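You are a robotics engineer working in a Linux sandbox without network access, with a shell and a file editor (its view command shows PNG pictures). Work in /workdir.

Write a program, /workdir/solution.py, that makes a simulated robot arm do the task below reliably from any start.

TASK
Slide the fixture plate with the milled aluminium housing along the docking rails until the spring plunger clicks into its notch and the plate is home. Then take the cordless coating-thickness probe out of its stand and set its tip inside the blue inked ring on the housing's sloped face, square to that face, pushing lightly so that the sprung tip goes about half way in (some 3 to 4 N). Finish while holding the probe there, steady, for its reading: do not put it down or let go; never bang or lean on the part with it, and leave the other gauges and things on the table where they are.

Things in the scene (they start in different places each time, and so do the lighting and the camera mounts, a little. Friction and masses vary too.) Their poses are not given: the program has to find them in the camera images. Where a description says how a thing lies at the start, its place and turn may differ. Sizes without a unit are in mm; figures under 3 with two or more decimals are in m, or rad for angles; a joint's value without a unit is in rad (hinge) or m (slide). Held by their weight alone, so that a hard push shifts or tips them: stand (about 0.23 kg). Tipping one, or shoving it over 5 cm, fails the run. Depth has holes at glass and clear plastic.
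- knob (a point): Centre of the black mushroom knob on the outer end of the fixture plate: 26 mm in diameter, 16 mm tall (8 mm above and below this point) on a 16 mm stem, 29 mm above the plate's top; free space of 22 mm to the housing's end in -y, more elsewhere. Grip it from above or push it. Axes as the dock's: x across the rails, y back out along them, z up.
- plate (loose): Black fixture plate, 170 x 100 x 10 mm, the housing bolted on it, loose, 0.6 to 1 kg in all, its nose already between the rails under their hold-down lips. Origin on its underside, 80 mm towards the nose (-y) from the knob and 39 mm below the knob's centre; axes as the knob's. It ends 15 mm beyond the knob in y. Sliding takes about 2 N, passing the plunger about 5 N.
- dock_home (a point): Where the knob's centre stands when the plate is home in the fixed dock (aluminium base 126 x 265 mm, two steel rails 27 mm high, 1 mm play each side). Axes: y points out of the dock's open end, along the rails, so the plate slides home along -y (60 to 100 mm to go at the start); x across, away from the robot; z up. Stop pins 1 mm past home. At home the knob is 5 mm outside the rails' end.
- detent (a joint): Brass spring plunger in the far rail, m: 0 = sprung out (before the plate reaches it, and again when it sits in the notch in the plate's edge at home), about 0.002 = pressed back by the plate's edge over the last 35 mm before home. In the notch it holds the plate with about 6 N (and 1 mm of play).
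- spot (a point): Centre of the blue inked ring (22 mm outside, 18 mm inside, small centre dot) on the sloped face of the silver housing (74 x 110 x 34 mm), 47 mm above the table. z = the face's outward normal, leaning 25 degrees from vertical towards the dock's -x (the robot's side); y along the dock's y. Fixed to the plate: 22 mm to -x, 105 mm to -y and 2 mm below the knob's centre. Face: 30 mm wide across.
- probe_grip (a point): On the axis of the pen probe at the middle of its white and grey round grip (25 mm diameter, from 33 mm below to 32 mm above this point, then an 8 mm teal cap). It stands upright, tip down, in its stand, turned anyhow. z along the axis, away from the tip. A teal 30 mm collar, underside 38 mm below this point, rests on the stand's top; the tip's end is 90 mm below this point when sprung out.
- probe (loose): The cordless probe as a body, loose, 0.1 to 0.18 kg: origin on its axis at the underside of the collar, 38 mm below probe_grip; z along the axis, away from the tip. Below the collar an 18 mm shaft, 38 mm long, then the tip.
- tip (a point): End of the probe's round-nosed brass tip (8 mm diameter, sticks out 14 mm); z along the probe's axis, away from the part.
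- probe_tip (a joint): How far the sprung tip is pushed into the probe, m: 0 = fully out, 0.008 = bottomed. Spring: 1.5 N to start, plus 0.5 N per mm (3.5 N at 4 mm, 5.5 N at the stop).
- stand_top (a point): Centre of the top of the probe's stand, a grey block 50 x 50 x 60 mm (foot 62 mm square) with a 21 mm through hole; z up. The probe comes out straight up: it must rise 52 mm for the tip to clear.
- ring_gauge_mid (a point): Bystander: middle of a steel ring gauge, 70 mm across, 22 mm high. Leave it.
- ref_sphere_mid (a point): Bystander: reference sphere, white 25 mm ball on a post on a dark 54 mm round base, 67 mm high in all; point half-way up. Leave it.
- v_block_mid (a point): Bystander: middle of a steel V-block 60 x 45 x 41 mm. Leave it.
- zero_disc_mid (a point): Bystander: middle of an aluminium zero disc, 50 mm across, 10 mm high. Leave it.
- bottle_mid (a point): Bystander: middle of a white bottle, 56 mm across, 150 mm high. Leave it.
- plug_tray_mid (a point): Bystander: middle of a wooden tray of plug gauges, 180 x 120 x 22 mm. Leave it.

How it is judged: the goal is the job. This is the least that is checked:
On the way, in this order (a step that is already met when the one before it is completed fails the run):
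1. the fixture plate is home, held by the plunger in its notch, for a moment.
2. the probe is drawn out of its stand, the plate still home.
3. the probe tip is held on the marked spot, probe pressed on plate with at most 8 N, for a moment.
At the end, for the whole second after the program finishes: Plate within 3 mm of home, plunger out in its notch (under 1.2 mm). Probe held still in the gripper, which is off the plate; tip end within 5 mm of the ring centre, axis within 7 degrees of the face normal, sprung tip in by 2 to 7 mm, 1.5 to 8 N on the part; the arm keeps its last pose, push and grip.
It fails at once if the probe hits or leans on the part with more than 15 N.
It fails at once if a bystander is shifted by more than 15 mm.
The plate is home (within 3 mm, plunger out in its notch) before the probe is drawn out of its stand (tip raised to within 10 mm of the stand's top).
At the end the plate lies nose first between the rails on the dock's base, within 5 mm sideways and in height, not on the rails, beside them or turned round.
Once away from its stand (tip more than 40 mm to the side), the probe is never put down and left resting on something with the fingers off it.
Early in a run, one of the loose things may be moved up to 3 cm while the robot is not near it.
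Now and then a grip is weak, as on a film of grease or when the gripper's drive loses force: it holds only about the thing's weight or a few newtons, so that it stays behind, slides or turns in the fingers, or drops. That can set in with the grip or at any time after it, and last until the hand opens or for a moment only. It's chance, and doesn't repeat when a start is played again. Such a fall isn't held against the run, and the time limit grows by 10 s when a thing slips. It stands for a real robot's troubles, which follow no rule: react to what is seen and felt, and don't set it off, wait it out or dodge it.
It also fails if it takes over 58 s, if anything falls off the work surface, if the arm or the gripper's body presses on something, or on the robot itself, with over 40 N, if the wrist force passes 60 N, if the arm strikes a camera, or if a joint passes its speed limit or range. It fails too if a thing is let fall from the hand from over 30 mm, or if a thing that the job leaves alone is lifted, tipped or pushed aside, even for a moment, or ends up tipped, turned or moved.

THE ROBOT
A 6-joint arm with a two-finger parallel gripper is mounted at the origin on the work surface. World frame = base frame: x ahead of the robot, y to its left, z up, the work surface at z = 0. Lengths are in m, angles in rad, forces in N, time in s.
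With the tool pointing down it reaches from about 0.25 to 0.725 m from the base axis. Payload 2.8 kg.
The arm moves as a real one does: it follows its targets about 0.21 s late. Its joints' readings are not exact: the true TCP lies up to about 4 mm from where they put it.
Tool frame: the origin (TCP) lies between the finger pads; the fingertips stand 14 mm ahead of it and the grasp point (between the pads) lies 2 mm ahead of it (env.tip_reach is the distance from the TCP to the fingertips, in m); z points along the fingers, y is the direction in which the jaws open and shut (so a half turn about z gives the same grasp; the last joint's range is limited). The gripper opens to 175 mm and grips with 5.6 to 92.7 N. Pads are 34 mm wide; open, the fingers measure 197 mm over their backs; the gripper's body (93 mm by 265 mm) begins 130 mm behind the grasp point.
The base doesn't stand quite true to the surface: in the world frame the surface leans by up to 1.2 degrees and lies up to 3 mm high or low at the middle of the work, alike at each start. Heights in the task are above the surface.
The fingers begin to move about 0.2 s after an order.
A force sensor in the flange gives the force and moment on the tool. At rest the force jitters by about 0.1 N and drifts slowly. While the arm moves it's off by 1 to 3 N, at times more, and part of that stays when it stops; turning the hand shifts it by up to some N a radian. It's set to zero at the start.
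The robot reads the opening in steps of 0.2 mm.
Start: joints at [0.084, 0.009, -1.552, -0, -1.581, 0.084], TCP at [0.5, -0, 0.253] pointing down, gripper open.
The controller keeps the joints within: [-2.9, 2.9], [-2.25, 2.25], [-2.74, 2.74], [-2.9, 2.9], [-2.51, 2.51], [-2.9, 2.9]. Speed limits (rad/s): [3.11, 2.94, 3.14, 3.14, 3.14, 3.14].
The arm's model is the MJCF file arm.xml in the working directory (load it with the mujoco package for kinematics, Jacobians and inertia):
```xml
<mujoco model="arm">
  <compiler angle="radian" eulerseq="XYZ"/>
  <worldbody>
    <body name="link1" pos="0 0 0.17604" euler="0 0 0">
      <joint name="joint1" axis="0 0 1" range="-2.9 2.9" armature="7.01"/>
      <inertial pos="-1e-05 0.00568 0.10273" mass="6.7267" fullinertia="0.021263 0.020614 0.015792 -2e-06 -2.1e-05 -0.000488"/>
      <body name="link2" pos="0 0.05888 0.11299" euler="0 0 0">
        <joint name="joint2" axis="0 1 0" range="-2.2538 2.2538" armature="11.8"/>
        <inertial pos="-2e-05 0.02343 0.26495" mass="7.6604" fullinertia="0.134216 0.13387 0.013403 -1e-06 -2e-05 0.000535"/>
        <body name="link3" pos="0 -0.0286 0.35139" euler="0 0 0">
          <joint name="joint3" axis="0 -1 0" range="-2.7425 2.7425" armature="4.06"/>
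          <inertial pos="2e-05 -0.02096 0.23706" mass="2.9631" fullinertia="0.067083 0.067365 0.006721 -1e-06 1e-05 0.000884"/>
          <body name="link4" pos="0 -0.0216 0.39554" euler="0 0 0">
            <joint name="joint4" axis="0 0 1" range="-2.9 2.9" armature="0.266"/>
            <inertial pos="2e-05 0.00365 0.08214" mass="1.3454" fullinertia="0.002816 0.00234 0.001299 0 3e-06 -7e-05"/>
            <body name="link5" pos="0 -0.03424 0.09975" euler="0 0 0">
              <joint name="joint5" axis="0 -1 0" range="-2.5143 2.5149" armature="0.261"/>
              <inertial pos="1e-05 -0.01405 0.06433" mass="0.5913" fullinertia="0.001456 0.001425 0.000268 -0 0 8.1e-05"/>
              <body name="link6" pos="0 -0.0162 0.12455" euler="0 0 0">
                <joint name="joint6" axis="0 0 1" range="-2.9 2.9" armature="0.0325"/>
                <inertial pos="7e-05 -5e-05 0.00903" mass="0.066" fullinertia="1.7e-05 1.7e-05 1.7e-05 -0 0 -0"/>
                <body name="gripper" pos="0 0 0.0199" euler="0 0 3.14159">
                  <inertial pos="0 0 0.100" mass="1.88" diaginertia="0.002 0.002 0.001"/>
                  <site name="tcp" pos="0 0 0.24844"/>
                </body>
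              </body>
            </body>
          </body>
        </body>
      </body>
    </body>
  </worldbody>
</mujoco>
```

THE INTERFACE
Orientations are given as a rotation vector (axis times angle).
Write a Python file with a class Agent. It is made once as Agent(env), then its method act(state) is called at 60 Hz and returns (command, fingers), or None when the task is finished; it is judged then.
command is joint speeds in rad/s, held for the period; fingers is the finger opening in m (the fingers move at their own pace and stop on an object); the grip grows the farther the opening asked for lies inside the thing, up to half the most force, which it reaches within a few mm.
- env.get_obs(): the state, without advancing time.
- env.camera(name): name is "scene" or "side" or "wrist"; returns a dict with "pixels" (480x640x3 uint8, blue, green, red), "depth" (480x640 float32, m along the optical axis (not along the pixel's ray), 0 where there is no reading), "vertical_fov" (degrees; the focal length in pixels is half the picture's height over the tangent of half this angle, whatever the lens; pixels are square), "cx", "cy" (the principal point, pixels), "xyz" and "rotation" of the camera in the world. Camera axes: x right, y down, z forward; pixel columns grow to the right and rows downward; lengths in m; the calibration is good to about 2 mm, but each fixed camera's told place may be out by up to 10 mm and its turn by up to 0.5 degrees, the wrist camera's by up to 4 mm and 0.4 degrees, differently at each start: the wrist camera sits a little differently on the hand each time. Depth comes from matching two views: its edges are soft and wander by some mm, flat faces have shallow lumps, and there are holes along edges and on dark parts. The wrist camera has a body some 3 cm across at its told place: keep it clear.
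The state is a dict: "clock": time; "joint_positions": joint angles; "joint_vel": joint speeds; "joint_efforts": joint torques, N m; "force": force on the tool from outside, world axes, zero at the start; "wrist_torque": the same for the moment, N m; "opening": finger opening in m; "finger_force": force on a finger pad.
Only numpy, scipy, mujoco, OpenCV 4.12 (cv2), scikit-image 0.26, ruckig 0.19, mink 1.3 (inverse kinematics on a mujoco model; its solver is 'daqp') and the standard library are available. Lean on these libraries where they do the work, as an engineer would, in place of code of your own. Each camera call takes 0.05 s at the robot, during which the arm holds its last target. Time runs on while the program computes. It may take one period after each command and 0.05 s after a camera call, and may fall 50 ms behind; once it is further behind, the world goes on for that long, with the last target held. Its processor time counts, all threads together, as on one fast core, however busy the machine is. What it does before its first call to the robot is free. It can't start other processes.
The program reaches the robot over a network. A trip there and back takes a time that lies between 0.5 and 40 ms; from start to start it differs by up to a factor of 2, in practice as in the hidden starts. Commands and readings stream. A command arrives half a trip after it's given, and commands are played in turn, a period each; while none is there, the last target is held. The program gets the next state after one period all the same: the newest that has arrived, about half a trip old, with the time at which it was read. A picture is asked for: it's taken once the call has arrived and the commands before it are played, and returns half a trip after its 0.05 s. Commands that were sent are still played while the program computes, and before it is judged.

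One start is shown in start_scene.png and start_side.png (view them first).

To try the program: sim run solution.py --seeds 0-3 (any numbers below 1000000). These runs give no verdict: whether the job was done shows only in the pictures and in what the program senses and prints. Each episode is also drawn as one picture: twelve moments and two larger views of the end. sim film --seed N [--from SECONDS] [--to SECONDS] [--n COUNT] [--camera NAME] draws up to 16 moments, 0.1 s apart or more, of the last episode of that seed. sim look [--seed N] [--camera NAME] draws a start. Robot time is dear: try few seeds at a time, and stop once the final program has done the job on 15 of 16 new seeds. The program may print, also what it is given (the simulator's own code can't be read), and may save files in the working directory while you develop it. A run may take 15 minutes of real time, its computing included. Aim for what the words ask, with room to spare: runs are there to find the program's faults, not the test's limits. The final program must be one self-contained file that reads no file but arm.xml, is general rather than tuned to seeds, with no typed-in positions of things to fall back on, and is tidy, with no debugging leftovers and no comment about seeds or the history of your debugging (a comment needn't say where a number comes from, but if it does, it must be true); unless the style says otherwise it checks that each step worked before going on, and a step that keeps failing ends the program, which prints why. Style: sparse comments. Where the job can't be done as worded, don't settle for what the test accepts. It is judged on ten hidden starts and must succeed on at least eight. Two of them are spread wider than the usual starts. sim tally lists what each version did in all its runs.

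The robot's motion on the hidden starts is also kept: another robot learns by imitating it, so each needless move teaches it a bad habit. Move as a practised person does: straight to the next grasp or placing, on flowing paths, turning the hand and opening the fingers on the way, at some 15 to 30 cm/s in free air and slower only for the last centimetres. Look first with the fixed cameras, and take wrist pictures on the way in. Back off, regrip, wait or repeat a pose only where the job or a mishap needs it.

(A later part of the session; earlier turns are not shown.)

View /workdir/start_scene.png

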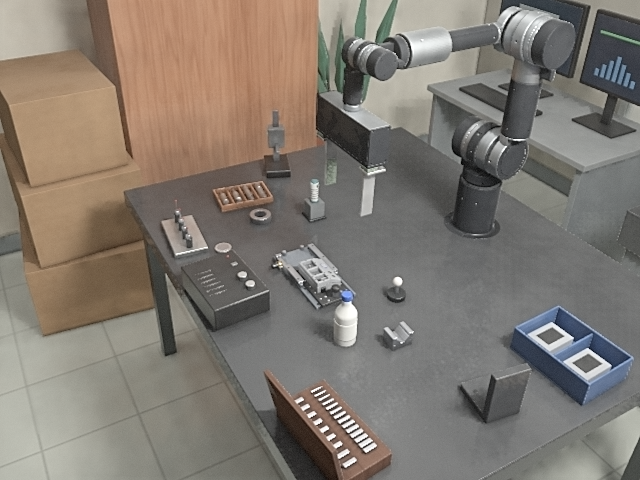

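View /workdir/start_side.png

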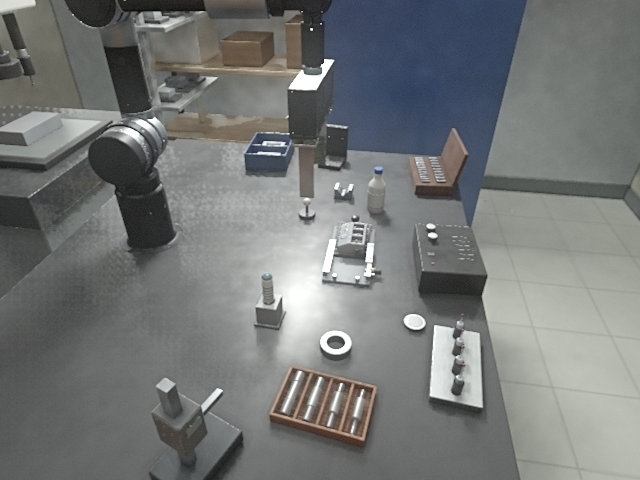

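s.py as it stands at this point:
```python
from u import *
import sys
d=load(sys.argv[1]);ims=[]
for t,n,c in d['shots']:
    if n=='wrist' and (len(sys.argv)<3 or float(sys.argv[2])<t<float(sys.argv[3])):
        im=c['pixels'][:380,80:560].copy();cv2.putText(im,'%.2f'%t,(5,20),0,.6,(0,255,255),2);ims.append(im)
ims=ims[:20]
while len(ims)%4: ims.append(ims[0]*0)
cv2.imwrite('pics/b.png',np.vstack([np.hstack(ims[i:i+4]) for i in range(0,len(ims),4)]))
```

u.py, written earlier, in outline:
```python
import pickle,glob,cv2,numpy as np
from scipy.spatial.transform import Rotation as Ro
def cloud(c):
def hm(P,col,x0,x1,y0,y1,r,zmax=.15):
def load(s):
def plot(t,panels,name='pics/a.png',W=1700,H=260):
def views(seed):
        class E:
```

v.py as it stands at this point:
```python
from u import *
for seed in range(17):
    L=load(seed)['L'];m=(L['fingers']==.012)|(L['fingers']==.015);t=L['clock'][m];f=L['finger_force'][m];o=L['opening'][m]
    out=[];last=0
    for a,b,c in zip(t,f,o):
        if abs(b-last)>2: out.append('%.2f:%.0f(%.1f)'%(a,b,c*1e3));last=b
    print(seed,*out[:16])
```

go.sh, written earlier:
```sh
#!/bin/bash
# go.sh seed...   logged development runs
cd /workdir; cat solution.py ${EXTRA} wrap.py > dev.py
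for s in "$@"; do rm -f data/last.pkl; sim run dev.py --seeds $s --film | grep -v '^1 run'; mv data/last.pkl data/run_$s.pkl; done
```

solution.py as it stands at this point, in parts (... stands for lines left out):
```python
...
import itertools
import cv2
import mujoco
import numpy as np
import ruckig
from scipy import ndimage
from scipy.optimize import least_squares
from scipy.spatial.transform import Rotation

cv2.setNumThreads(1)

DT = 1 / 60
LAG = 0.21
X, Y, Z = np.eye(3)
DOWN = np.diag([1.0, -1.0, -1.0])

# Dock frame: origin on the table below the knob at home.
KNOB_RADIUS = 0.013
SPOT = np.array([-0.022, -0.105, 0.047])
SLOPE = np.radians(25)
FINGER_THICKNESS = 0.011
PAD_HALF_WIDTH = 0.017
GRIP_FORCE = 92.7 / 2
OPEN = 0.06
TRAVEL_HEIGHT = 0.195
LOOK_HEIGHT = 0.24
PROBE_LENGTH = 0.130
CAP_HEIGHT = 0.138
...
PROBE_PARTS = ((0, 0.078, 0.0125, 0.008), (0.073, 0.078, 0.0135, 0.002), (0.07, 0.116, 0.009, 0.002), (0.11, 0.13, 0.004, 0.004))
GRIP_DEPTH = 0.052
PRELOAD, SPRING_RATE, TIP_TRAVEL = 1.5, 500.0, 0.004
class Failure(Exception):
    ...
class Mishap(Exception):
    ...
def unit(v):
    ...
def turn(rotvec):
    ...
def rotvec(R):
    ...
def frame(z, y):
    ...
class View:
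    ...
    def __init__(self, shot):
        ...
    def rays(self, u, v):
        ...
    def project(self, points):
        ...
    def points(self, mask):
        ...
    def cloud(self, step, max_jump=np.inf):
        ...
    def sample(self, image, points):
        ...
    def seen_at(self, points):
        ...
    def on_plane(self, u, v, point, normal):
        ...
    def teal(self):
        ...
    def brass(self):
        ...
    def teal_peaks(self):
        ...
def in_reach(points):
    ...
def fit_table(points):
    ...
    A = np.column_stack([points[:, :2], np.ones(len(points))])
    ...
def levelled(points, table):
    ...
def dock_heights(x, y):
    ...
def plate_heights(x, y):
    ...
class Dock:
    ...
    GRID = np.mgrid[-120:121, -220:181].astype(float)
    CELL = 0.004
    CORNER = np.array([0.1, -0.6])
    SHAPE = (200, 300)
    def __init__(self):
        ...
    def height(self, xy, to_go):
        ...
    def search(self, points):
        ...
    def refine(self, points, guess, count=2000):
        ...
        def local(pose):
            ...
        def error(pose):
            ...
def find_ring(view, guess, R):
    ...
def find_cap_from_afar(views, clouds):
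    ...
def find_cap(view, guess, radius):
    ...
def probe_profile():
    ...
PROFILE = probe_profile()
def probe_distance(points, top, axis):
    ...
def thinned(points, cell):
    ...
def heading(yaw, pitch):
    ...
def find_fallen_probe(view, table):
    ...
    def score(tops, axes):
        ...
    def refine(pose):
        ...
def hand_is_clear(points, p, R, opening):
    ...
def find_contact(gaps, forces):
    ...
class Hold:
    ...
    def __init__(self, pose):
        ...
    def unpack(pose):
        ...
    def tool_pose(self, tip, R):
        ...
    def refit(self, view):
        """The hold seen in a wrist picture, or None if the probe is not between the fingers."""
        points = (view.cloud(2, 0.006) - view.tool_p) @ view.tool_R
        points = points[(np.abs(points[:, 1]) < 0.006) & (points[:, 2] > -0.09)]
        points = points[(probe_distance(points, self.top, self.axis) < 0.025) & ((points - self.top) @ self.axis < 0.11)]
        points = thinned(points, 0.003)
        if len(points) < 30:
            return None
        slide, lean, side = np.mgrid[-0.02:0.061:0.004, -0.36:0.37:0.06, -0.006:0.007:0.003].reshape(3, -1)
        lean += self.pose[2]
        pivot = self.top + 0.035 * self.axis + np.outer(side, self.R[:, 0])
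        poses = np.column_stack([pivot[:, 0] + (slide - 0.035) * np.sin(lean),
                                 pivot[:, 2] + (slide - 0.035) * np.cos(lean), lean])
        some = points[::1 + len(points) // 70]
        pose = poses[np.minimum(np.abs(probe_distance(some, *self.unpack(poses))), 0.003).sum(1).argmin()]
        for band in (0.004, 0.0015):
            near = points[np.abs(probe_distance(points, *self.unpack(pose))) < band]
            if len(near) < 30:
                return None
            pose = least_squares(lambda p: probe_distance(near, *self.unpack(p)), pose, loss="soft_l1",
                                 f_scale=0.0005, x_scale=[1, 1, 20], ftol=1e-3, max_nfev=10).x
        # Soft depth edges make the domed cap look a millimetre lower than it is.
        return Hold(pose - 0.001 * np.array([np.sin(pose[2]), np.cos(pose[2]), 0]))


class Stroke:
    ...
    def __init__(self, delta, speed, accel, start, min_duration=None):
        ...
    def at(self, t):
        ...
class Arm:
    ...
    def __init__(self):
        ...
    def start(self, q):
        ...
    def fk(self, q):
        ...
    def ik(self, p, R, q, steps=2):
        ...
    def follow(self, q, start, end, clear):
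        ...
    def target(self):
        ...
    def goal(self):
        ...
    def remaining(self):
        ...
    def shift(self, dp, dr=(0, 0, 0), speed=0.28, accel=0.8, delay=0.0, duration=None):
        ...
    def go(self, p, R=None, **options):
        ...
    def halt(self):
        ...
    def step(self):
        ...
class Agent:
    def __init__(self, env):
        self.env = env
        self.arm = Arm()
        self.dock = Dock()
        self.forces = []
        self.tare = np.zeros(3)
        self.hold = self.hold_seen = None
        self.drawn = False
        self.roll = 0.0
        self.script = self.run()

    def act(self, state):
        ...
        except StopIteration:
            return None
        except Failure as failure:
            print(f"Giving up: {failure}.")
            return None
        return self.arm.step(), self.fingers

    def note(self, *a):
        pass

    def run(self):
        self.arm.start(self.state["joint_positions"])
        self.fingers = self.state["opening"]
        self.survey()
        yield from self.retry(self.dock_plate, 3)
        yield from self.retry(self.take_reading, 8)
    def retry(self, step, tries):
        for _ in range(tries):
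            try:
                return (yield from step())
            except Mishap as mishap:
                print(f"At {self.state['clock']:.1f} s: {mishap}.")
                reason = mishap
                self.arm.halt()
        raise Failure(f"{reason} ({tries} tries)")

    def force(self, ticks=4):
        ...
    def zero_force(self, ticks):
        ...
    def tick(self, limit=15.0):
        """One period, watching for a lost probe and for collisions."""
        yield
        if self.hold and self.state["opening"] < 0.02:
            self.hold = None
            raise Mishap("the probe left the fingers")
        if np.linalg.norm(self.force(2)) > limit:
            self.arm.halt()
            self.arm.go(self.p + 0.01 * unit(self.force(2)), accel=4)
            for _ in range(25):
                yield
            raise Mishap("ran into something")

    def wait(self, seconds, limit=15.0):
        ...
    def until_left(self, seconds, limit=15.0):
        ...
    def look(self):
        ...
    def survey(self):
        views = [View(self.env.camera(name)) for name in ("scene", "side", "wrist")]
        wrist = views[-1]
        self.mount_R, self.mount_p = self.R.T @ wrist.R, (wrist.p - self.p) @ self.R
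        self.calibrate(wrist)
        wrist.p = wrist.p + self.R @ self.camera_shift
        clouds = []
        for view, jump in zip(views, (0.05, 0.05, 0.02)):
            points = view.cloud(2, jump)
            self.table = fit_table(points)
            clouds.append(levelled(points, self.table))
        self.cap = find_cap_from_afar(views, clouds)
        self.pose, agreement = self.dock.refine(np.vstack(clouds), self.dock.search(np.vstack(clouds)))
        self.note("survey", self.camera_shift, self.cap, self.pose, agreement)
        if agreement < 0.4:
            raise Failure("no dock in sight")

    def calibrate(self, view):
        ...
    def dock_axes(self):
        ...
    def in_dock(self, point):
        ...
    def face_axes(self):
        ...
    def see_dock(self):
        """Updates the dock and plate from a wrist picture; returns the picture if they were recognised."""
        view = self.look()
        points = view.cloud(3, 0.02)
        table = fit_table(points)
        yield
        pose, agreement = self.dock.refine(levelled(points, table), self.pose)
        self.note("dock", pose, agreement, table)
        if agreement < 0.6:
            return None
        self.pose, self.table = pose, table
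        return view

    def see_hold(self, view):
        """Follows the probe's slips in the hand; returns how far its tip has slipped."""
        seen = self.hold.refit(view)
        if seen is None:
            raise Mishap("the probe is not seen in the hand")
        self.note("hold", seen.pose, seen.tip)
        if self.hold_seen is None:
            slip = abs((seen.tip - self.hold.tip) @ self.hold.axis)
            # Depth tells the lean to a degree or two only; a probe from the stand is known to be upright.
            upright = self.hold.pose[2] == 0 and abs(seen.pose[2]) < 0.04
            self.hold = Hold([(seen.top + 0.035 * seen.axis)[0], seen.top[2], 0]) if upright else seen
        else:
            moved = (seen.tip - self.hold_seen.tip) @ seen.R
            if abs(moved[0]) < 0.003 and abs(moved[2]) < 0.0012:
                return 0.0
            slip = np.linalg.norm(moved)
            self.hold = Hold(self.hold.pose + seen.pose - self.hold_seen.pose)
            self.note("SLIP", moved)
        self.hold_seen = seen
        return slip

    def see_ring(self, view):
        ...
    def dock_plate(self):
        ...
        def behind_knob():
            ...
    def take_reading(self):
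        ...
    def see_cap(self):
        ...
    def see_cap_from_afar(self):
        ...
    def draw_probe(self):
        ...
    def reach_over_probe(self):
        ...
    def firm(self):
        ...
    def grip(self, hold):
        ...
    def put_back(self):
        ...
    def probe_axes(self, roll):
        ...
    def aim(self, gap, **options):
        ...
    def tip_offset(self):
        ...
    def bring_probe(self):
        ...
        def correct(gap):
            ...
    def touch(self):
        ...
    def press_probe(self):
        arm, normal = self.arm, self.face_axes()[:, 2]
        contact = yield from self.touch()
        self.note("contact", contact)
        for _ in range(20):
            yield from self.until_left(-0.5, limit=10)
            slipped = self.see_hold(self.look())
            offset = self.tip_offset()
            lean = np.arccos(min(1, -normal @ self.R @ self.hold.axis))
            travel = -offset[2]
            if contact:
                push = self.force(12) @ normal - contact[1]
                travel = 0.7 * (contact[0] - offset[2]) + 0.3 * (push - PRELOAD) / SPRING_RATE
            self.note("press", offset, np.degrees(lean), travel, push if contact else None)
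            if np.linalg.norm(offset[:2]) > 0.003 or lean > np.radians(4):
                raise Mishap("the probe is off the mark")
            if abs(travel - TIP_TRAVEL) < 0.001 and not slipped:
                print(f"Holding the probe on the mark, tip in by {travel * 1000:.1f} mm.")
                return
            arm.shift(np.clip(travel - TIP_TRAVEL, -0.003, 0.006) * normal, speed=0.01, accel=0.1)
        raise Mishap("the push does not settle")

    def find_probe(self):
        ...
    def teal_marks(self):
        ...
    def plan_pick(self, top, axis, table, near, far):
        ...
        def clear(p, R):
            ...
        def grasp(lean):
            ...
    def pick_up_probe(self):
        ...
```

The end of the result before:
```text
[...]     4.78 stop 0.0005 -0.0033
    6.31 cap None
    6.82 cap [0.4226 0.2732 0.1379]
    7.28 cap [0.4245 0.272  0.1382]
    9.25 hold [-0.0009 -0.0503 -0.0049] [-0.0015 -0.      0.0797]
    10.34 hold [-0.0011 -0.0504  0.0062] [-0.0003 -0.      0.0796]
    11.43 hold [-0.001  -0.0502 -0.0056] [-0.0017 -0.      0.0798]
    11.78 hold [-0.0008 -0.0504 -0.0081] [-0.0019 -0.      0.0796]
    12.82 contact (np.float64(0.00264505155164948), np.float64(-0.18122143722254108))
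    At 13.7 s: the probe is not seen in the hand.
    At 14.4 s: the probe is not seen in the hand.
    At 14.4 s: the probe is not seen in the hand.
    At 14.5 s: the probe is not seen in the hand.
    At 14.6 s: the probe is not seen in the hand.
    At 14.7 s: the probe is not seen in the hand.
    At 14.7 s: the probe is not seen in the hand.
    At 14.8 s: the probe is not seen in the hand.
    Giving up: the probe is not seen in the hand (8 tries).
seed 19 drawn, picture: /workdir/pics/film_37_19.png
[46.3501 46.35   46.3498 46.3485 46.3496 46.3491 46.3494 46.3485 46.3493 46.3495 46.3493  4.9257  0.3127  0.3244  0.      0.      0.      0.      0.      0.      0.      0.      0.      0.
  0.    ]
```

```bash
cd /workdir; python3 s.py 19 11 14.45; cat > v.py <<'E'
from u import *
import solution as S,types
src=open('solution.py').read()
var={'base':src,
's70':src.replace("            if len(near) < 30:","            top, axis = self.unpack(pose)\n            near = near[(near - top) @ axis < 0.068]\n            if len(near) < 30:"),
}
var['s70 dense']=var['s70'].replace("view.cloud(2, 0.006)","view.cloud(1, 0.006)").replace("thinned(points, 0.003)","thinned(points, 0.002)")
D={s:views(s) for s in (1,3,4,6,11,12,13,14,15,16,17,18)}
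for k,c in var.items():
    M=types.ModuleType('m');exec(c,M.__dict__);dev=[];mean=[]
    for s,(d,a,V) in D.items():
        x=np.array([M.Hold([0,-.052,0]).refit(v).tip[0] for v in V[-5:]]);dev+=list(x[1:]-x[0]);mean.append(x.mean())
    print(k,np.std(dev),np.abs(dev).max(),np.mean(mean),np.std(mean))
E
python3 v.py
```

View /workdir/pics/b.png

```text
Traceback (most recent call last):
  File "/workdir/v.py", line 12, in <module>
    x=np.array([M.Hold([0,-.052,0]).refit(v).tip[0] for v in V[-5:]]);dev+=list(x[1:]-x[0]);mean.append(x.mean())
                ^^^^^^^^^^^^^^^^^^^^^^^^^^^^^^^^
AttributeError: 'NoneType' object has no attribute 'tip'
```

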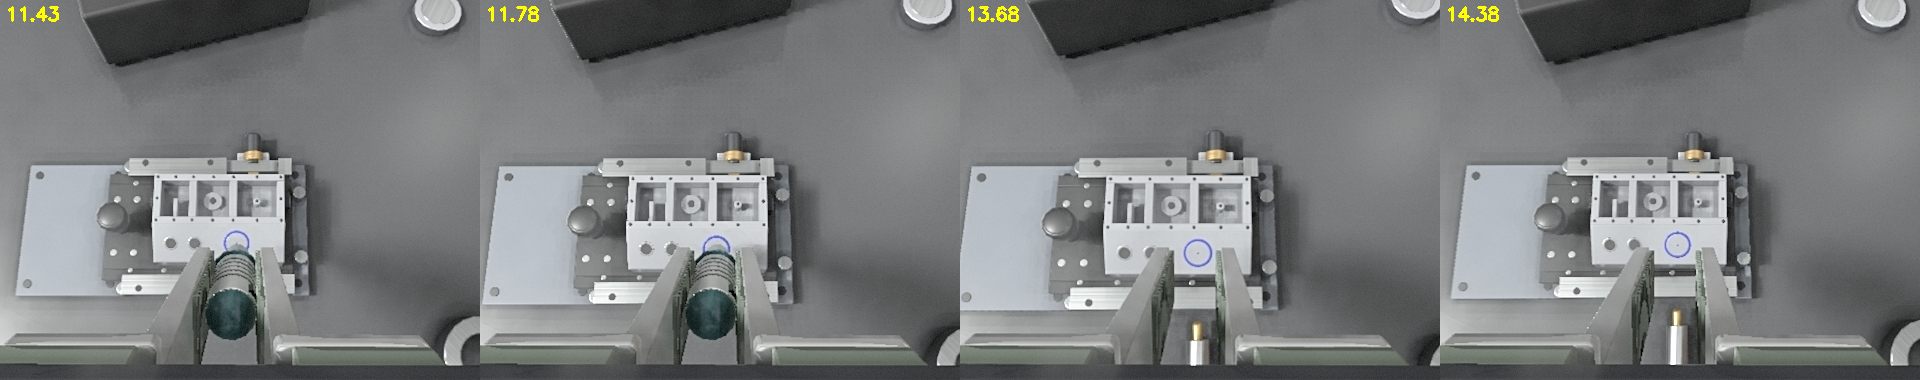

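```bash
cd /workdir; sed -i 's/(1,3,4,6,/(4,6,/' v.py; python3 v.py
```

```text
base 0.0007251698967000031 0.0023373108931438943 -4.017033004638502e-05 0.0012527312214514325
s70 0.0008555401348106147 0.0022942979366245156 -0.00024811120958309255 0.0013412908453808883
s70 dense 0.0008675691937306217 0.0027672233116264023 -0.000198988686242614 0.0012596289646572916
```

```bash
cd /workdir; python3 - <<'E'
s=open('solution.py').read()
def sub(a,b):
    global s
    assert a in s,a
    s=s.replace(a,b)
sub('''        if seen is None:
            raise Mishap("the probe is not seen in the hand")
''','''        weakened, self.weakened = self.weakened, False
        if seen is None:
            if not self.firm():
                self.hold = None
            raise Mishap("the probe is not seen in the hand")
''')
sub("if abs(moved[0]) < 0.003 and","if abs(moved[0]) < (0.002 if weakened else 0.004) and")
sub('''        yield
        if self.hold and self.state''','''        yield
        self.weakened |= not self.firm()
        if self.hold and self.state''')
sub("        self.drawn = False\n        self.roll","        self.drawn = self.weakened = False\n        self.roll")
sub('''                reason = mishap
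                self.arm.halt()
''','''                reason = mishap
                self.arm.halt()
                yield
''')
sub('''print(f"Holding the probe on the mark, tip in by {travel * 1000:.1f} mm.")''','''print(f"Holding the probe {1000 * miss:.1f} mm from the mark, tip in by {1000 * travel:.1f} mm.")''')
sub("            if np.linalg.norm(offset[:2]) > 0.003 or","            if miss > 0.003 or")
sub("            lean = np.arccos","            miss = np.linalg.norm(offset[:2])\n            lean = np.arccos")
sub("LAG = 0.21\n","")
open('work.py','w').write(s)
E
cat > mk.py <<'E'
s=open('work.py').read().replace('    def note(self, *a):\n        pass\n\n','')
open('solution.py','w').write(''.join(l for l in s.splitlines(True) if 'self.note(' not in l))
E
python3 mk.py; sed -i 's/cat solution.py/cat work.py/' go.sh; cat solution.py | sed -n 1,45p; sed -n '/^class Agent/,$p' solution.py; wc -l solution.py; awk 'length>120' solution.py
```

```text
"""Push the fixture plate home, then hold the thickness probe on the housing's inked ring."""
import itertools

import cv2
import mujoco
import numpy as np
import ruckig
from scipy import ndimage
from scipy.optimize import least_squares
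from scipy.spatial.transform import Rotation

cv2.setNumThreads(1)

DT = 1 / 60
X, Y, Z = np.eye(3)
DOWN = np.diag([1.0, -1.0, -1.0])

# Dock frame: origin on the table below the knob at home.
KNOB_RADIUS = 0.013
SPOT = np.array([-0.022, -0.105, 0.047])
SLOPE = np.radians(25)
FINGER_THICKNESS = 0.011
PAD_HALF_WIDTH = 0.017
GRIP_FORCE = 92.7 / 2
OPEN = 0.06
TRAVEL_HEIGHT = 0.195
LOOK_HEIGHT = 0.24

PROBE_LENGTH = 0.130
CAP_HEIGHT = 0.138
# Grip with cap, collar, shaft and tip: start and end from the top, radius, edge rounding.
PROBE_PARTS = ((0, 0.078, 0.0125, 0.008), (0.073, 0.078, 0.0135, 0.002), (0.07, 0.116, 0.009, 0.002), (0.11, 0.13, 0.004, 0.004))
GRIP_DEPTH = 0.052
PRELOAD, SPRING_RATE, TIP_TRAVEL = 1.5, 500.0, 0.004


class Failure(Exception):
    """The job cannot go on."""


class Mishap(Exception):
    """A step went wrong and may be tried again."""


def unit(v):
class Agent:
    def __init__(self, env):
        self.env = env
        self.arm = Arm()
        self.dock = Dock()
        self.forces = []
        self.tare = np.zeros(3)
        self.hold = self.hold_seen = None
        self.drawn = self.weakened = False
        self.roll = 0.0
        self.script = self.run()

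    def act(self, state):
        self.state = state
        self.p, self.R = self.arm.fk(state["joint_positions"])
        self.forces.append(np.array(state["force"]))
        try:
            next(self.script)
        except StopIteration:
            return None
        except Failure as failure:
            print(f"Giving up: {failure}.")
            return None
        return self.arm.step(), self.fingers

    def run(self):
        self.arm.start(self.state["joint_positions"])
        self.fingers = self.state["opening"]
        self.survey()
        yield from self.retry(self.dock_plate, 3)
        yield from self.retry(self.take_reading, 8)

    def retry(self, step, tries):
        for _ in range(tries):
            try:
                return (yield from step())
            except Mishap as mishap:
                print(f"At {self.state['clock']:.1f} s: {mishap}.")
                reason = mishap
                self.arm.halt()
                yield
        raise Failure(f"{reason} ({tries} tries)")

    def force(self, ticks=4):
        return np.mean(self.forces[-ticks:], 0) - self.tare

    def zero_force(self, ticks):
        self.tare = np.mean(self.forces[-ticks:], 0)

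    def tick(self, limit=15.0):
        """One period, watching for a lost probe and for collisions."""
        yield
        self.weakened |= not self.firm()
        if self.hold and self.state["opening"] < 0.02:
            self.hold = None
            raise Mishap("the probe left the fingers")
        if np.linalg.norm(self.force(2)) > limit:
            self.arm.halt()
            self.arm.go(self.p + 0.01 * unit(self.force(2)), accel=4)
            for _ in range(25):
                yield
            raise Mishap("ran into something")

    def wait(self, seconds, limit=15.0):
        for _ in range(round(seconds / DT)):
            yield from self.tick(limit)

    def until_left(self, seconds, limit=15.0):
        """Runs until the planned strokes have this long to go; negative values wait beyond their end."""
        yield from self.wait(self.arm.remaining() - seconds, limit)

    def look(self):
        """A wrist picture, with the pose of the tool when it was taken."""
        view = View(self.env.camera("wrist"))
        view.tool_R = view.R @ self.mount_R.T
        view.tool_p = view.p - view.tool_R @ self.mount_p
        view.p = view.p + view.tool_R @ self.camera_shift
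        return view

    def survey(self):
        views = [View(self.env.camera(name)) for name in ("scene", "side", "wrist")]
        wrist = views[-1]
        self.mount_R, self.mount_p = self.R.T @ wrist.R, (wrist.p - self.p) @ self.R
        self.calibrate(wrist)
        wrist.p = wrist.p + self.R @ self.camera_shift
        clouds = []
        for view, jump in zip(views, (0.05, 0.05, 0.02)):
            points = view.cloud(2, jump)
            self.table = fit_table(points)
            clouds.append(levelled(points, self.table))
        self.cap = find_cap_from_afar(views, clouds)
        self.pose, agreement = self.dock.refine(np.vstack(clouds), self.dock.search(np.vstack(clouds)))
        if agreement < 0.4:
            raise Failure("no dock in sight")

    def calibrate(self, view):
        """Finds how far the wrist camera is off its told place from where it sees the open fingers."""
        points = (view.cloud(1, 0.01) - self.p) @ self.R
        points = points[(points[:, 2] > -0.055) & (points[:, 2] < 0.0) & (np.abs(points[:, 0]) < 0.03)]
        sides = [points[points[:, 1] * sign > 0.05] for sign in (1, -1)]
        pads = [np.median(side[np.abs(side[:, 0]) < 0.01, 1]) for side in sides]
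        edges = [np.median(side[(np.abs(side[:, 1]) > abs(pad) + 0.003) & (side[:, 0] > 0.01), 0])
                 for side, pad in zip(sides, pads)]
        shift = np.array([PAD_HALF_WIDTH - np.mean(edges), -np.mean(pads), 0])
        self.camera_shift = np.nan_to_num(shift).clip(-0.006, 0.006)

    def dock_axes(self):
        return frame(self.table[1], turn(self.pose[2] * Z)[:, 1])

    def in_dock(self, point):
        origin, up = self.table
        xy = self.pose[:2]
        return np.r_[xy, origin[2] - up[:2] @ xy / up[2]] + self.dock_axes() @ point

    def face_axes(self):
        return self.dock_axes() @ turn(-SLOPE * Y)

    def see_dock(self):
        """Updates the dock and plate from a wrist picture; returns the picture if they were recognised."""
        view = self.look()
        points = view.cloud(3, 0.02)
        table = fit_table(points)
        yield
        pose, agreement = self.dock.refine(levelled(points, table), self.pose)
        if agreement < 0.6:
            return None
        self.pose, self.table = pose, table
        return view

    def see_hold(self, view):
        """Follows the probe's slips in the hand; returns how far its tip has slipped."""
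        seen = self.hold.refit(view)
        weakened, self.weakened = self.weakened, False
        if seen is None:
            if not self.firm():
                self.hold = None
            raise Mishap("the probe is not seen in the hand")
        if self.hold_seen is None:
            slip = abs((seen.tip - self.hold.tip) @ self.hold.axis)
            # Depth tells the lean to a degree or two only; a probe from the stand is known to be upright.
            upright = self.hold.pose[2] == 0 and abs(seen.pose[2]) < 0.04
            self.hold = Hold([(seen.top + 0.035 * seen.axis)[0], seen.top[2], 0]) if upright else seen
        else:
            moved = (seen.tip - self.hold_seen.tip) @ seen.R
            if abs(moved[0]) < (0.002 if weakened else 0.004) and abs(moved[2]) < 0.0012:
                return 0.0
            slip = np.linalg.norm(moved)
            self.hold = Hold(self.hold.pose + seen.pose - self.hold_seen.pose)
        self.hold_seen = seen
        return slip

    def see_ring(self, view):
        spot = find_ring(view, self.spot, self.face_axes())
        if spot is not None:
            self.spot = spot
        return spot is not None

    def dock_plate(self):
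        arm = self.arm
        reach = KNOB_RADIUS + FINGER_THICKNESS

        def behind_knob():
            return self.in_dock([0, self.pose[3] + reach + 0.014, 0.049])

        if self.p[2] < TRAVEL_HEIGHT - 0.01:
            arm.go(np.r_[self.p[:2], TRAVEL_HEIGHT])
            yield from self.until_left(0.3)
        self.fingers = 0.0
        goal = behind_knob()
        across = arm.go(np.r_[goal[:2], arm.goal()[2]], self.dock_axes() @ DOWN, duration=1.0)
        arm.go(goal, speed=0.2, accel=0.5, delay=across.duration - 0.7)
        yield from self.until_left(0.8)
        seen = yield from self.see_dock()
        if not seen or np.linalg.norm(behind_knob() - goal) > 0.008:
            arm.go(np.r_[behind_knob()[:2], 0.11], accel=1.5)
            yield from self.until_left(0.1)
            if not (yield from self.see_dock()):
                raise Mishap("the dock is not where it was seen")
        arm.go(behind_knob(), self.dock_axes() @ DOWN, speed=0.15)
        yield from self.until_left(0.2)

        out = self.dock_axes()[:, 1]
        home = self.in_dock([0, reach, 0.049])
        self.zero_force(10)
        arm.go(home + 0.006 * out, speed=0.09, accel=0.3)
        yield from self.until_left(0.2, limit=25)
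        arm.go(home - 0.012 * out, speed=0.014, accel=0.1)
        while arm.remaining() > 0:
            yield from self.tick(limit=25)
            if self.force() @ out > (6 if (self.p - home) @ out < 0.003 else 14):
                break
        arm.halt()
        arm.shift(0.012 * out, accel=2)
        arm.shift((TRAVEL_HEIGHT - home[2]) * Z, delay=0.1)
        yield from self.until_left(0.42, limit=30)
        self.pose[3] = 0
        view = yield from self.see_dock()
        if not view or self.pose[3] > 0.0025:
            raise Mishap("the plate is not home")
        self.spot = self.in_dock(SPOT)
        self.see_ring(view)

    def take_reading(self):
        if not self.hold:
            yield from (self.pick_up_probe() if self.drawn else self.draw_probe())
        self.drawn = True
        yield from self.bring_probe()
        yield from self.press_probe()

    def see_cap(self):
        cap = find_cap(self.look(), self.cap, 0.07)
        if cap is not None:
            self.cap = cap
        return cap is not None

    def see_cap_from_afar(self):
        views = [View(self.env.camera(name)) for name in ("scene", "side")]
        cap = find_cap_from_afar(views, [view.cloud(2, 0.05) for view in views])
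        if cap is not None:
            self.cap = cap
        return cap is not None

    def draw_probe(self):
        arm, up = self.arm, self.table[1]
        self.fingers = OPEN
        if self.cap is None and not self.see_cap_from_afar():
            raise Failure("no probe in sight")
        if np.linalg.norm((self.p - self.cap)[:2]) < 0.01:
            yield from self.wait(0.45)
            if not self.see_cap():
                yield from self.reach_over_probe()
        else:
            yield from self.reach_over_probe()
        aim = self.cap
        arm.go(aim - GRIP_DEPTH * up, speed=0.15, accel=0.5)
        if arm.remaining() > 0.9:
            yield from self.wait(0.4)
            if self.see_cap() and np.linalg.norm((self.cap - aim)[:2]) > 0.012:
                raise Mishap("the probe has moved")
            arm.go(self.cap - GRIP_DEPTH * up)
        yield from self.until_left(0.0)
        yield from self.grip(Hold([0, -GRIP_DEPTH, 0]))
        self.roll = 0.0
        arm.shift(0.105 * up, speed=0.18, accel=0.5)
        while arm.remaining() > 0.4 and self.firm():
            yield from self.tick()
        if not self.firm() or self.see_hold(self.look()) > 0.008:
            yield from self.put_back()
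            raise Mishap("the grip gave way as the probe was drawn")

    def reach_over_probe(self):
        arm = self.arm
        if arm.goal()[2] < TRAVEL_HEIGHT - 0.01:
            arm.go(np.r_[self.p[:2], TRAVEL_HEIGHT])
            yield from self.until_left(0.3)
        arm.go(np.r_[self.cap[:2], TRAVEL_HEIGHT], self.dock_axes() @ DOWN)
        for left in (0.6, 0.15, -0.2):
            yield from self.until_left(left)
            if self.see_cap():
                arm.go(np.r_[self.cap[:2], TRAVEL_HEIGHT])
                yield from self.until_left(0.3)
                return
        self.drawn = not self.see_cap_from_afar()
        raise Mishap("the probe is not where it was seen")

    def firm(self):
        return self.state["finger_force"] > 0.9 * GRIP_FORCE

    def grip(self, hold):
        self.fingers = 0.012
        for _ in range(45):
            yield from self.tick(limit=25)
            if self.firm():
                break
        if not (self.firm() and 0.022 < self.state["opening"] < 0.031):
            raise Mishap("the fingers did not get a firm grip on the probe")
        self.hold, self.hold_seen = hold, None

    def put_back(self):
        """Lowers a slipping probe until its collar is back on the stand."""
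        self.arm.halt()
        yield from self.wait(0.3)
        self.see_hold(self.look())
        rest = self.cap + self.hold.top[2] * self.table[1]
        if self.p[2] - rest[2] > 0.004:
            self.arm.go(rest, speed=0.08, accel=0.5)
            yield from self.until_left(-0.2)
        self.hold = None

    def probe_axes(self, roll):
        return self.face_axes() @ turn(roll * Z) @ DOWN

    def aim(self, gap, **options):
        """Sends the tip to a point on the ring's axis, with the probe square to the face."""
        tip = self.spot + gap * self.face_axes()[:, 2]
        self.arm.go(*self.hold.tool_pose(tip, self.probe_axes(self.roll)), **options)

    def tip_offset(self):
        """Where the fully sprung-out tip would be, from the ring's centre in the face's axes."""
        return (self.p + self.R @ self.hold.tip - self.spot) @ self.face_axes()

    def bring_probe(self):
        arm, normal = self.arm, self.face_axes()[:, 2]

        def correct(gap):
            view = self.look()
            self.see_hold(view)
            yield
            self.see_ring(view)
            self.aim(gap, accel=1.5)

        if np.linalg.norm(self.tip_offset()) > 0.035:
            if arm.goal()[2] < 0.17:
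                arm.go(np.r_[self.p[:2], TRAVEL_HEIGHT])
                yield from self.until_left(0.3)
            self.aim(0.07)
            yield from self.until_left(0.45)
            yield from correct(0.07)
            yield from self.until_left(0.3)
        else:
            self.aim(0.035, speed=0.1)
            yield from self.until_left(0.0)
        self.zero_force(20)
        self.aim(0.007, speed=0.08, accel=0.25)
        looked = False
        while arm.remaining() > 0.1:
            if not looked and self.tip_offset()[2] < 0.036:
                yield from correct(0.007)
                looked = True
            yield from self.tick()
            if self.force() @ normal > 5:
                arm.halt()
                arm.go(self.p + 0.01 * normal, accel=4)
                yield from self.until_left(0.0)
                raise Mishap("the tip touched too early")

    def touch(self):
        """Creeps in until the tip's spring is felt; returns the gap and the force reading there, or None."""
        arm, normal = self.arm, self.face_axes()[:, 2]
        self.see_hold(self.look())
        if self.tip_offset()[2] < 0.004:
            arm.halt()
            return None
        self.aim(0.007)
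        arm.shift(-0.013 * normal, speed=0.009, accel=0.1)
        gaps, forces = [], []
        while self.tip_offset()[2] > -0.0045 and len(gaps) < 180:
            yield from self.tick(limit=9)
            gaps.append(self.tip_offset()[2])
            forces.append(self.force(1) @ normal)
            contact = find_contact(gaps, forces)
            if contact and gaps[-1] < 0.004:
                arm.halt()
                self.aim(contact[0] - TIP_TRAVEL - 0.0003, speed=0.009, accel=0.1)
                return contact
        arm.halt()
        return None

    def press_probe(self):
        arm, normal = self.arm, self.face_axes()[:, 2]
        contact = yield from self.touch()
        for _ in range(20):
            yield from self.until_left(-0.5, limit=10)
            slipped = self.see_hold(self.look())
            offset = self.tip_offset()
            miss = np.linalg.norm(offset[:2])
            lean = np.arccos(min(1, -normal @ self.R @ self.hold.axis))
            travel = -offset[2]
            if contact:
                push = self.force(12) @ normal - contact[1]
                travel = 0.7 * (contact[0] - offset[2]) + 0.3 * (push - PRELOAD) / SPRING_RATE
            if miss > 0.003 or lean > np.radians(4):
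                raise Mishap("the probe is off the mark")
            if abs(travel - TIP_TRAVEL) < 0.001 and not slipped:
                print(f"Holding the probe {1000 * miss:.1f} mm from the mark, tip in by {1000 * travel:.1f} mm.")
                return
            arm.shift(np.clip(travel - TIP_TRAVEL, -0.003, 0.006) * normal, speed=0.01, accel=0.1)
        raise Mishap("the push does not settle")

    def find_probe(self):
        """Looks from above for the fallen probe; returns its top, its axis and what stands around."""
        arm = self.arm
        behind = 0.06 * self.dock_axes()[:2, 0]
        place = np.r_[self.p[:2] - behind, LOOK_HEIGHT]
        if self.p[2] < 0.16:
            arm.go(np.r_[self.p[:2], LOOK_HEIGHT])
            yield from self.until_left(0.4)
        visited, last = [], None
        for _ in range(10):
            arm.go(place, self.dock_axes() @ DOWN)
            yield from self.until_left(-0.3)
            view = self.look()
            cap = find_cap(view, self.cap, 0.05)
            if cap is not None:
                self.cap, self.drawn = cap, False
                raise Mishap("the probe is back in its stand")
            table = fit_table(view.cloud(3, 0.02))
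            found = find_fallen_probe(view, table)
            if found and last and np.linalg.norm(found[0] - last[0]) < 0.004:
                fixed = [View(self.env.camera(name)).cloud(2, 0.03) for name in ("scene", "side")]
                return *found, table, view.cloud(2, 0.012), np.vstack(fixed)
            last = found
            if found:
                continue
            visited.append(place)
            for mark in self.teal_marks():
                target = np.r_[mark[:2] - behind, LOOK_HEIGHT]
                if all(np.linalg.norm(target - seen) > 0.04 for seen in visited):
                    place = target
                    break
            else:
                place = np.r_[place[:2] - 0.08 * unit(place[:2]) * (np.linalg.norm(place[:2]) > 0.38), LOOK_HEIGHT]
        raise Failure("the fallen probe cannot be found")

    def teal_marks(self):
        """Teal things lying within reach in the fixed cameras' pictures, clearest first."""
        marks = []
        for name in ("scene", "side"):
            view = View(self.env.camera(name))
            u, v, strengths = view.teal_peaks()
            places = view.on_plane(u, v, 0.02 * Z, Z)
            keep = in_reach(places) & (np.linalg.norm(view.seen_at(places) - places, axis=1) < 0.08)
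            marks += zip(strengths[keep], places[keep])
        return [place for _, place in sorted(marks, key=lambda mark: -mark[0])]

    def plan_pick(self, top, axis, table, near, far):
        """A clear grasp from which the tip can be set on the spot: tool pose, opening, hold and roll."""
        arm, up = self.arm, table[1]
        near = near[(probe_distance(near, top, axis) > 0.007) & (levelled(near, table)[:, 2] > 0.006)]
        far = far[(far[:, 2] > 0.04) & (np.linalg.norm(far - top - 0.06 * axis, axis=1) > 0.1)]
        points = np.vstack([near, far])
        points = points[(points[:, 2] < 0.16) & (np.linalg.norm(points, axis=1) < 1.1)]
        points = np.vstack([thinned(points, 0.005) - drop * Z for drop in np.arange(0, 0.15, 0.012)])
        points = thinned(points[points[:, 2] > 0], 0.004)
        level = frame(axis, np.cross(axis, up))

        def clear(p, R):
            return hand_is_clear(points, p, R, 0.025)

        def grasp(lean):
            for opening, along in itertools.product((0.05, 0.036), (0.04, 0.052, 0.025)):
                hold = Hold([-along * np.sin(lean), -along * np.cos(lean), lean])
                p, R = hold.tool_pose(top + PROBE_LENGTH * axis, level if lean > 0 else level @ turn(np.pi * Z))
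                lowest = (p - table[0] + self.env.tip_reach * R[:, 2]) @ up - PAD_HALF_WIDTH * abs(R[:, 0] @ up)
                p = p + max(0.004 - lowest, 0) * up
                if R[2, 2] < -0.6 and hand_is_clear(points, p, R, opening):
                    return p, R, opening, Hold([*((top - p) @ R)[[0, 2]], lean])
            return None

        for lean in np.radians([45, 55, 65, 75, 82, 90, -60, -75, -90]):
            found = grasp(lean)
            if found is None:
                continue
            p, R, opening, hold = found
            above = (np.r_[p[:2], TRAVEL_HEIGHT], R)
            q = arm.follow(arm.q, arm.fk(arm.q), above, clear)
            if q is None or arm.follow(q, above, (p, R), lambda *pose: True) is None:
                continue
            for roll in np.radians([0, 25, -25, 45, -45, 60, -60]) + (lean < 0) * np.pi:
                over, on = (hold.tool_pose(self.spot + gap * self.face_axes()[:, 2], self.probe_axes(roll))
                            for gap in (0.07, -0.006))
                q_over = arm.follow(q, above, over, clear) if clear(*on) else None
                if q_over is not None and arm.follow(q_over, over, on, clear) is not None:
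                    return p, R, opening, hold, roll
        raise Failure("the fallen probe lies where it cannot be grasped")

    def pick_up_probe(self):
        arm = self.arm
        self.fingers = OPEN
        if self.p[2] < 0.1:
            yield from self.wait(0.4)
        top, axis, *surroundings = yield from self.find_probe()
        p, R, self.fingers, hold, self.roll = self.plan_pick(top, axis, *surroundings)
        self.zero_force(10)
        arm.go(np.r_[p[:2], TRAVEL_HEIGHT], R)
        yield from self.until_left(0.4)
        arm.go(p + 0.05 * Z, speed=0.2)
        yield from self.until_left(-0.1)
        found = find_fallen_probe(self.look(), surroundings[0])
        if found:
            if np.linalg.norm(found[0] - top) > 0.015 or found[1] @ axis < 0.98:
                raise Mishap("the fallen probe has rolled")
            p = p + R[:, 1] * ((found[0] - top + 0.04 * (found[1] - axis)) @ R[:, 1])
        arm.go(p, speed=0.06, accel=0.3)
        yield from self.until_left(-0.1)
        yield from self.grip(hold)
        arm.go(np.r_[p[:2], TRAVEL_HEIGHT], speed=0.2, accel=0.5)
        yield from self.until_left(0.4)
        self.see_hold(self.look())
1015 solution.py
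PROBE_PARTS = ((0, 0.078, 0.0125, 0.008), (0.073, 0.078, 0.0135, 0.002), (0.07, 0.116, 0.009, 0.002), (0.11, 0.13, 0.004, 0.004))
        total, count = (cv2.GaussianBlur(np.bincount(index, w, np.prod(self.SHAPE)).reshape(self.SHAPE) * 1.0, (0, 0), 1)
        guess = min((np.r_[guess[:3], to_go] for to_go in np.arange(0, 0.14, 0.008)), key=lambda p: np.abs(error(p)).sum())
        points = points[(probe_distance(points, self.top, self.axis) < 0.025) & ((points - self.top) @ self.axis < 0.11)]
```

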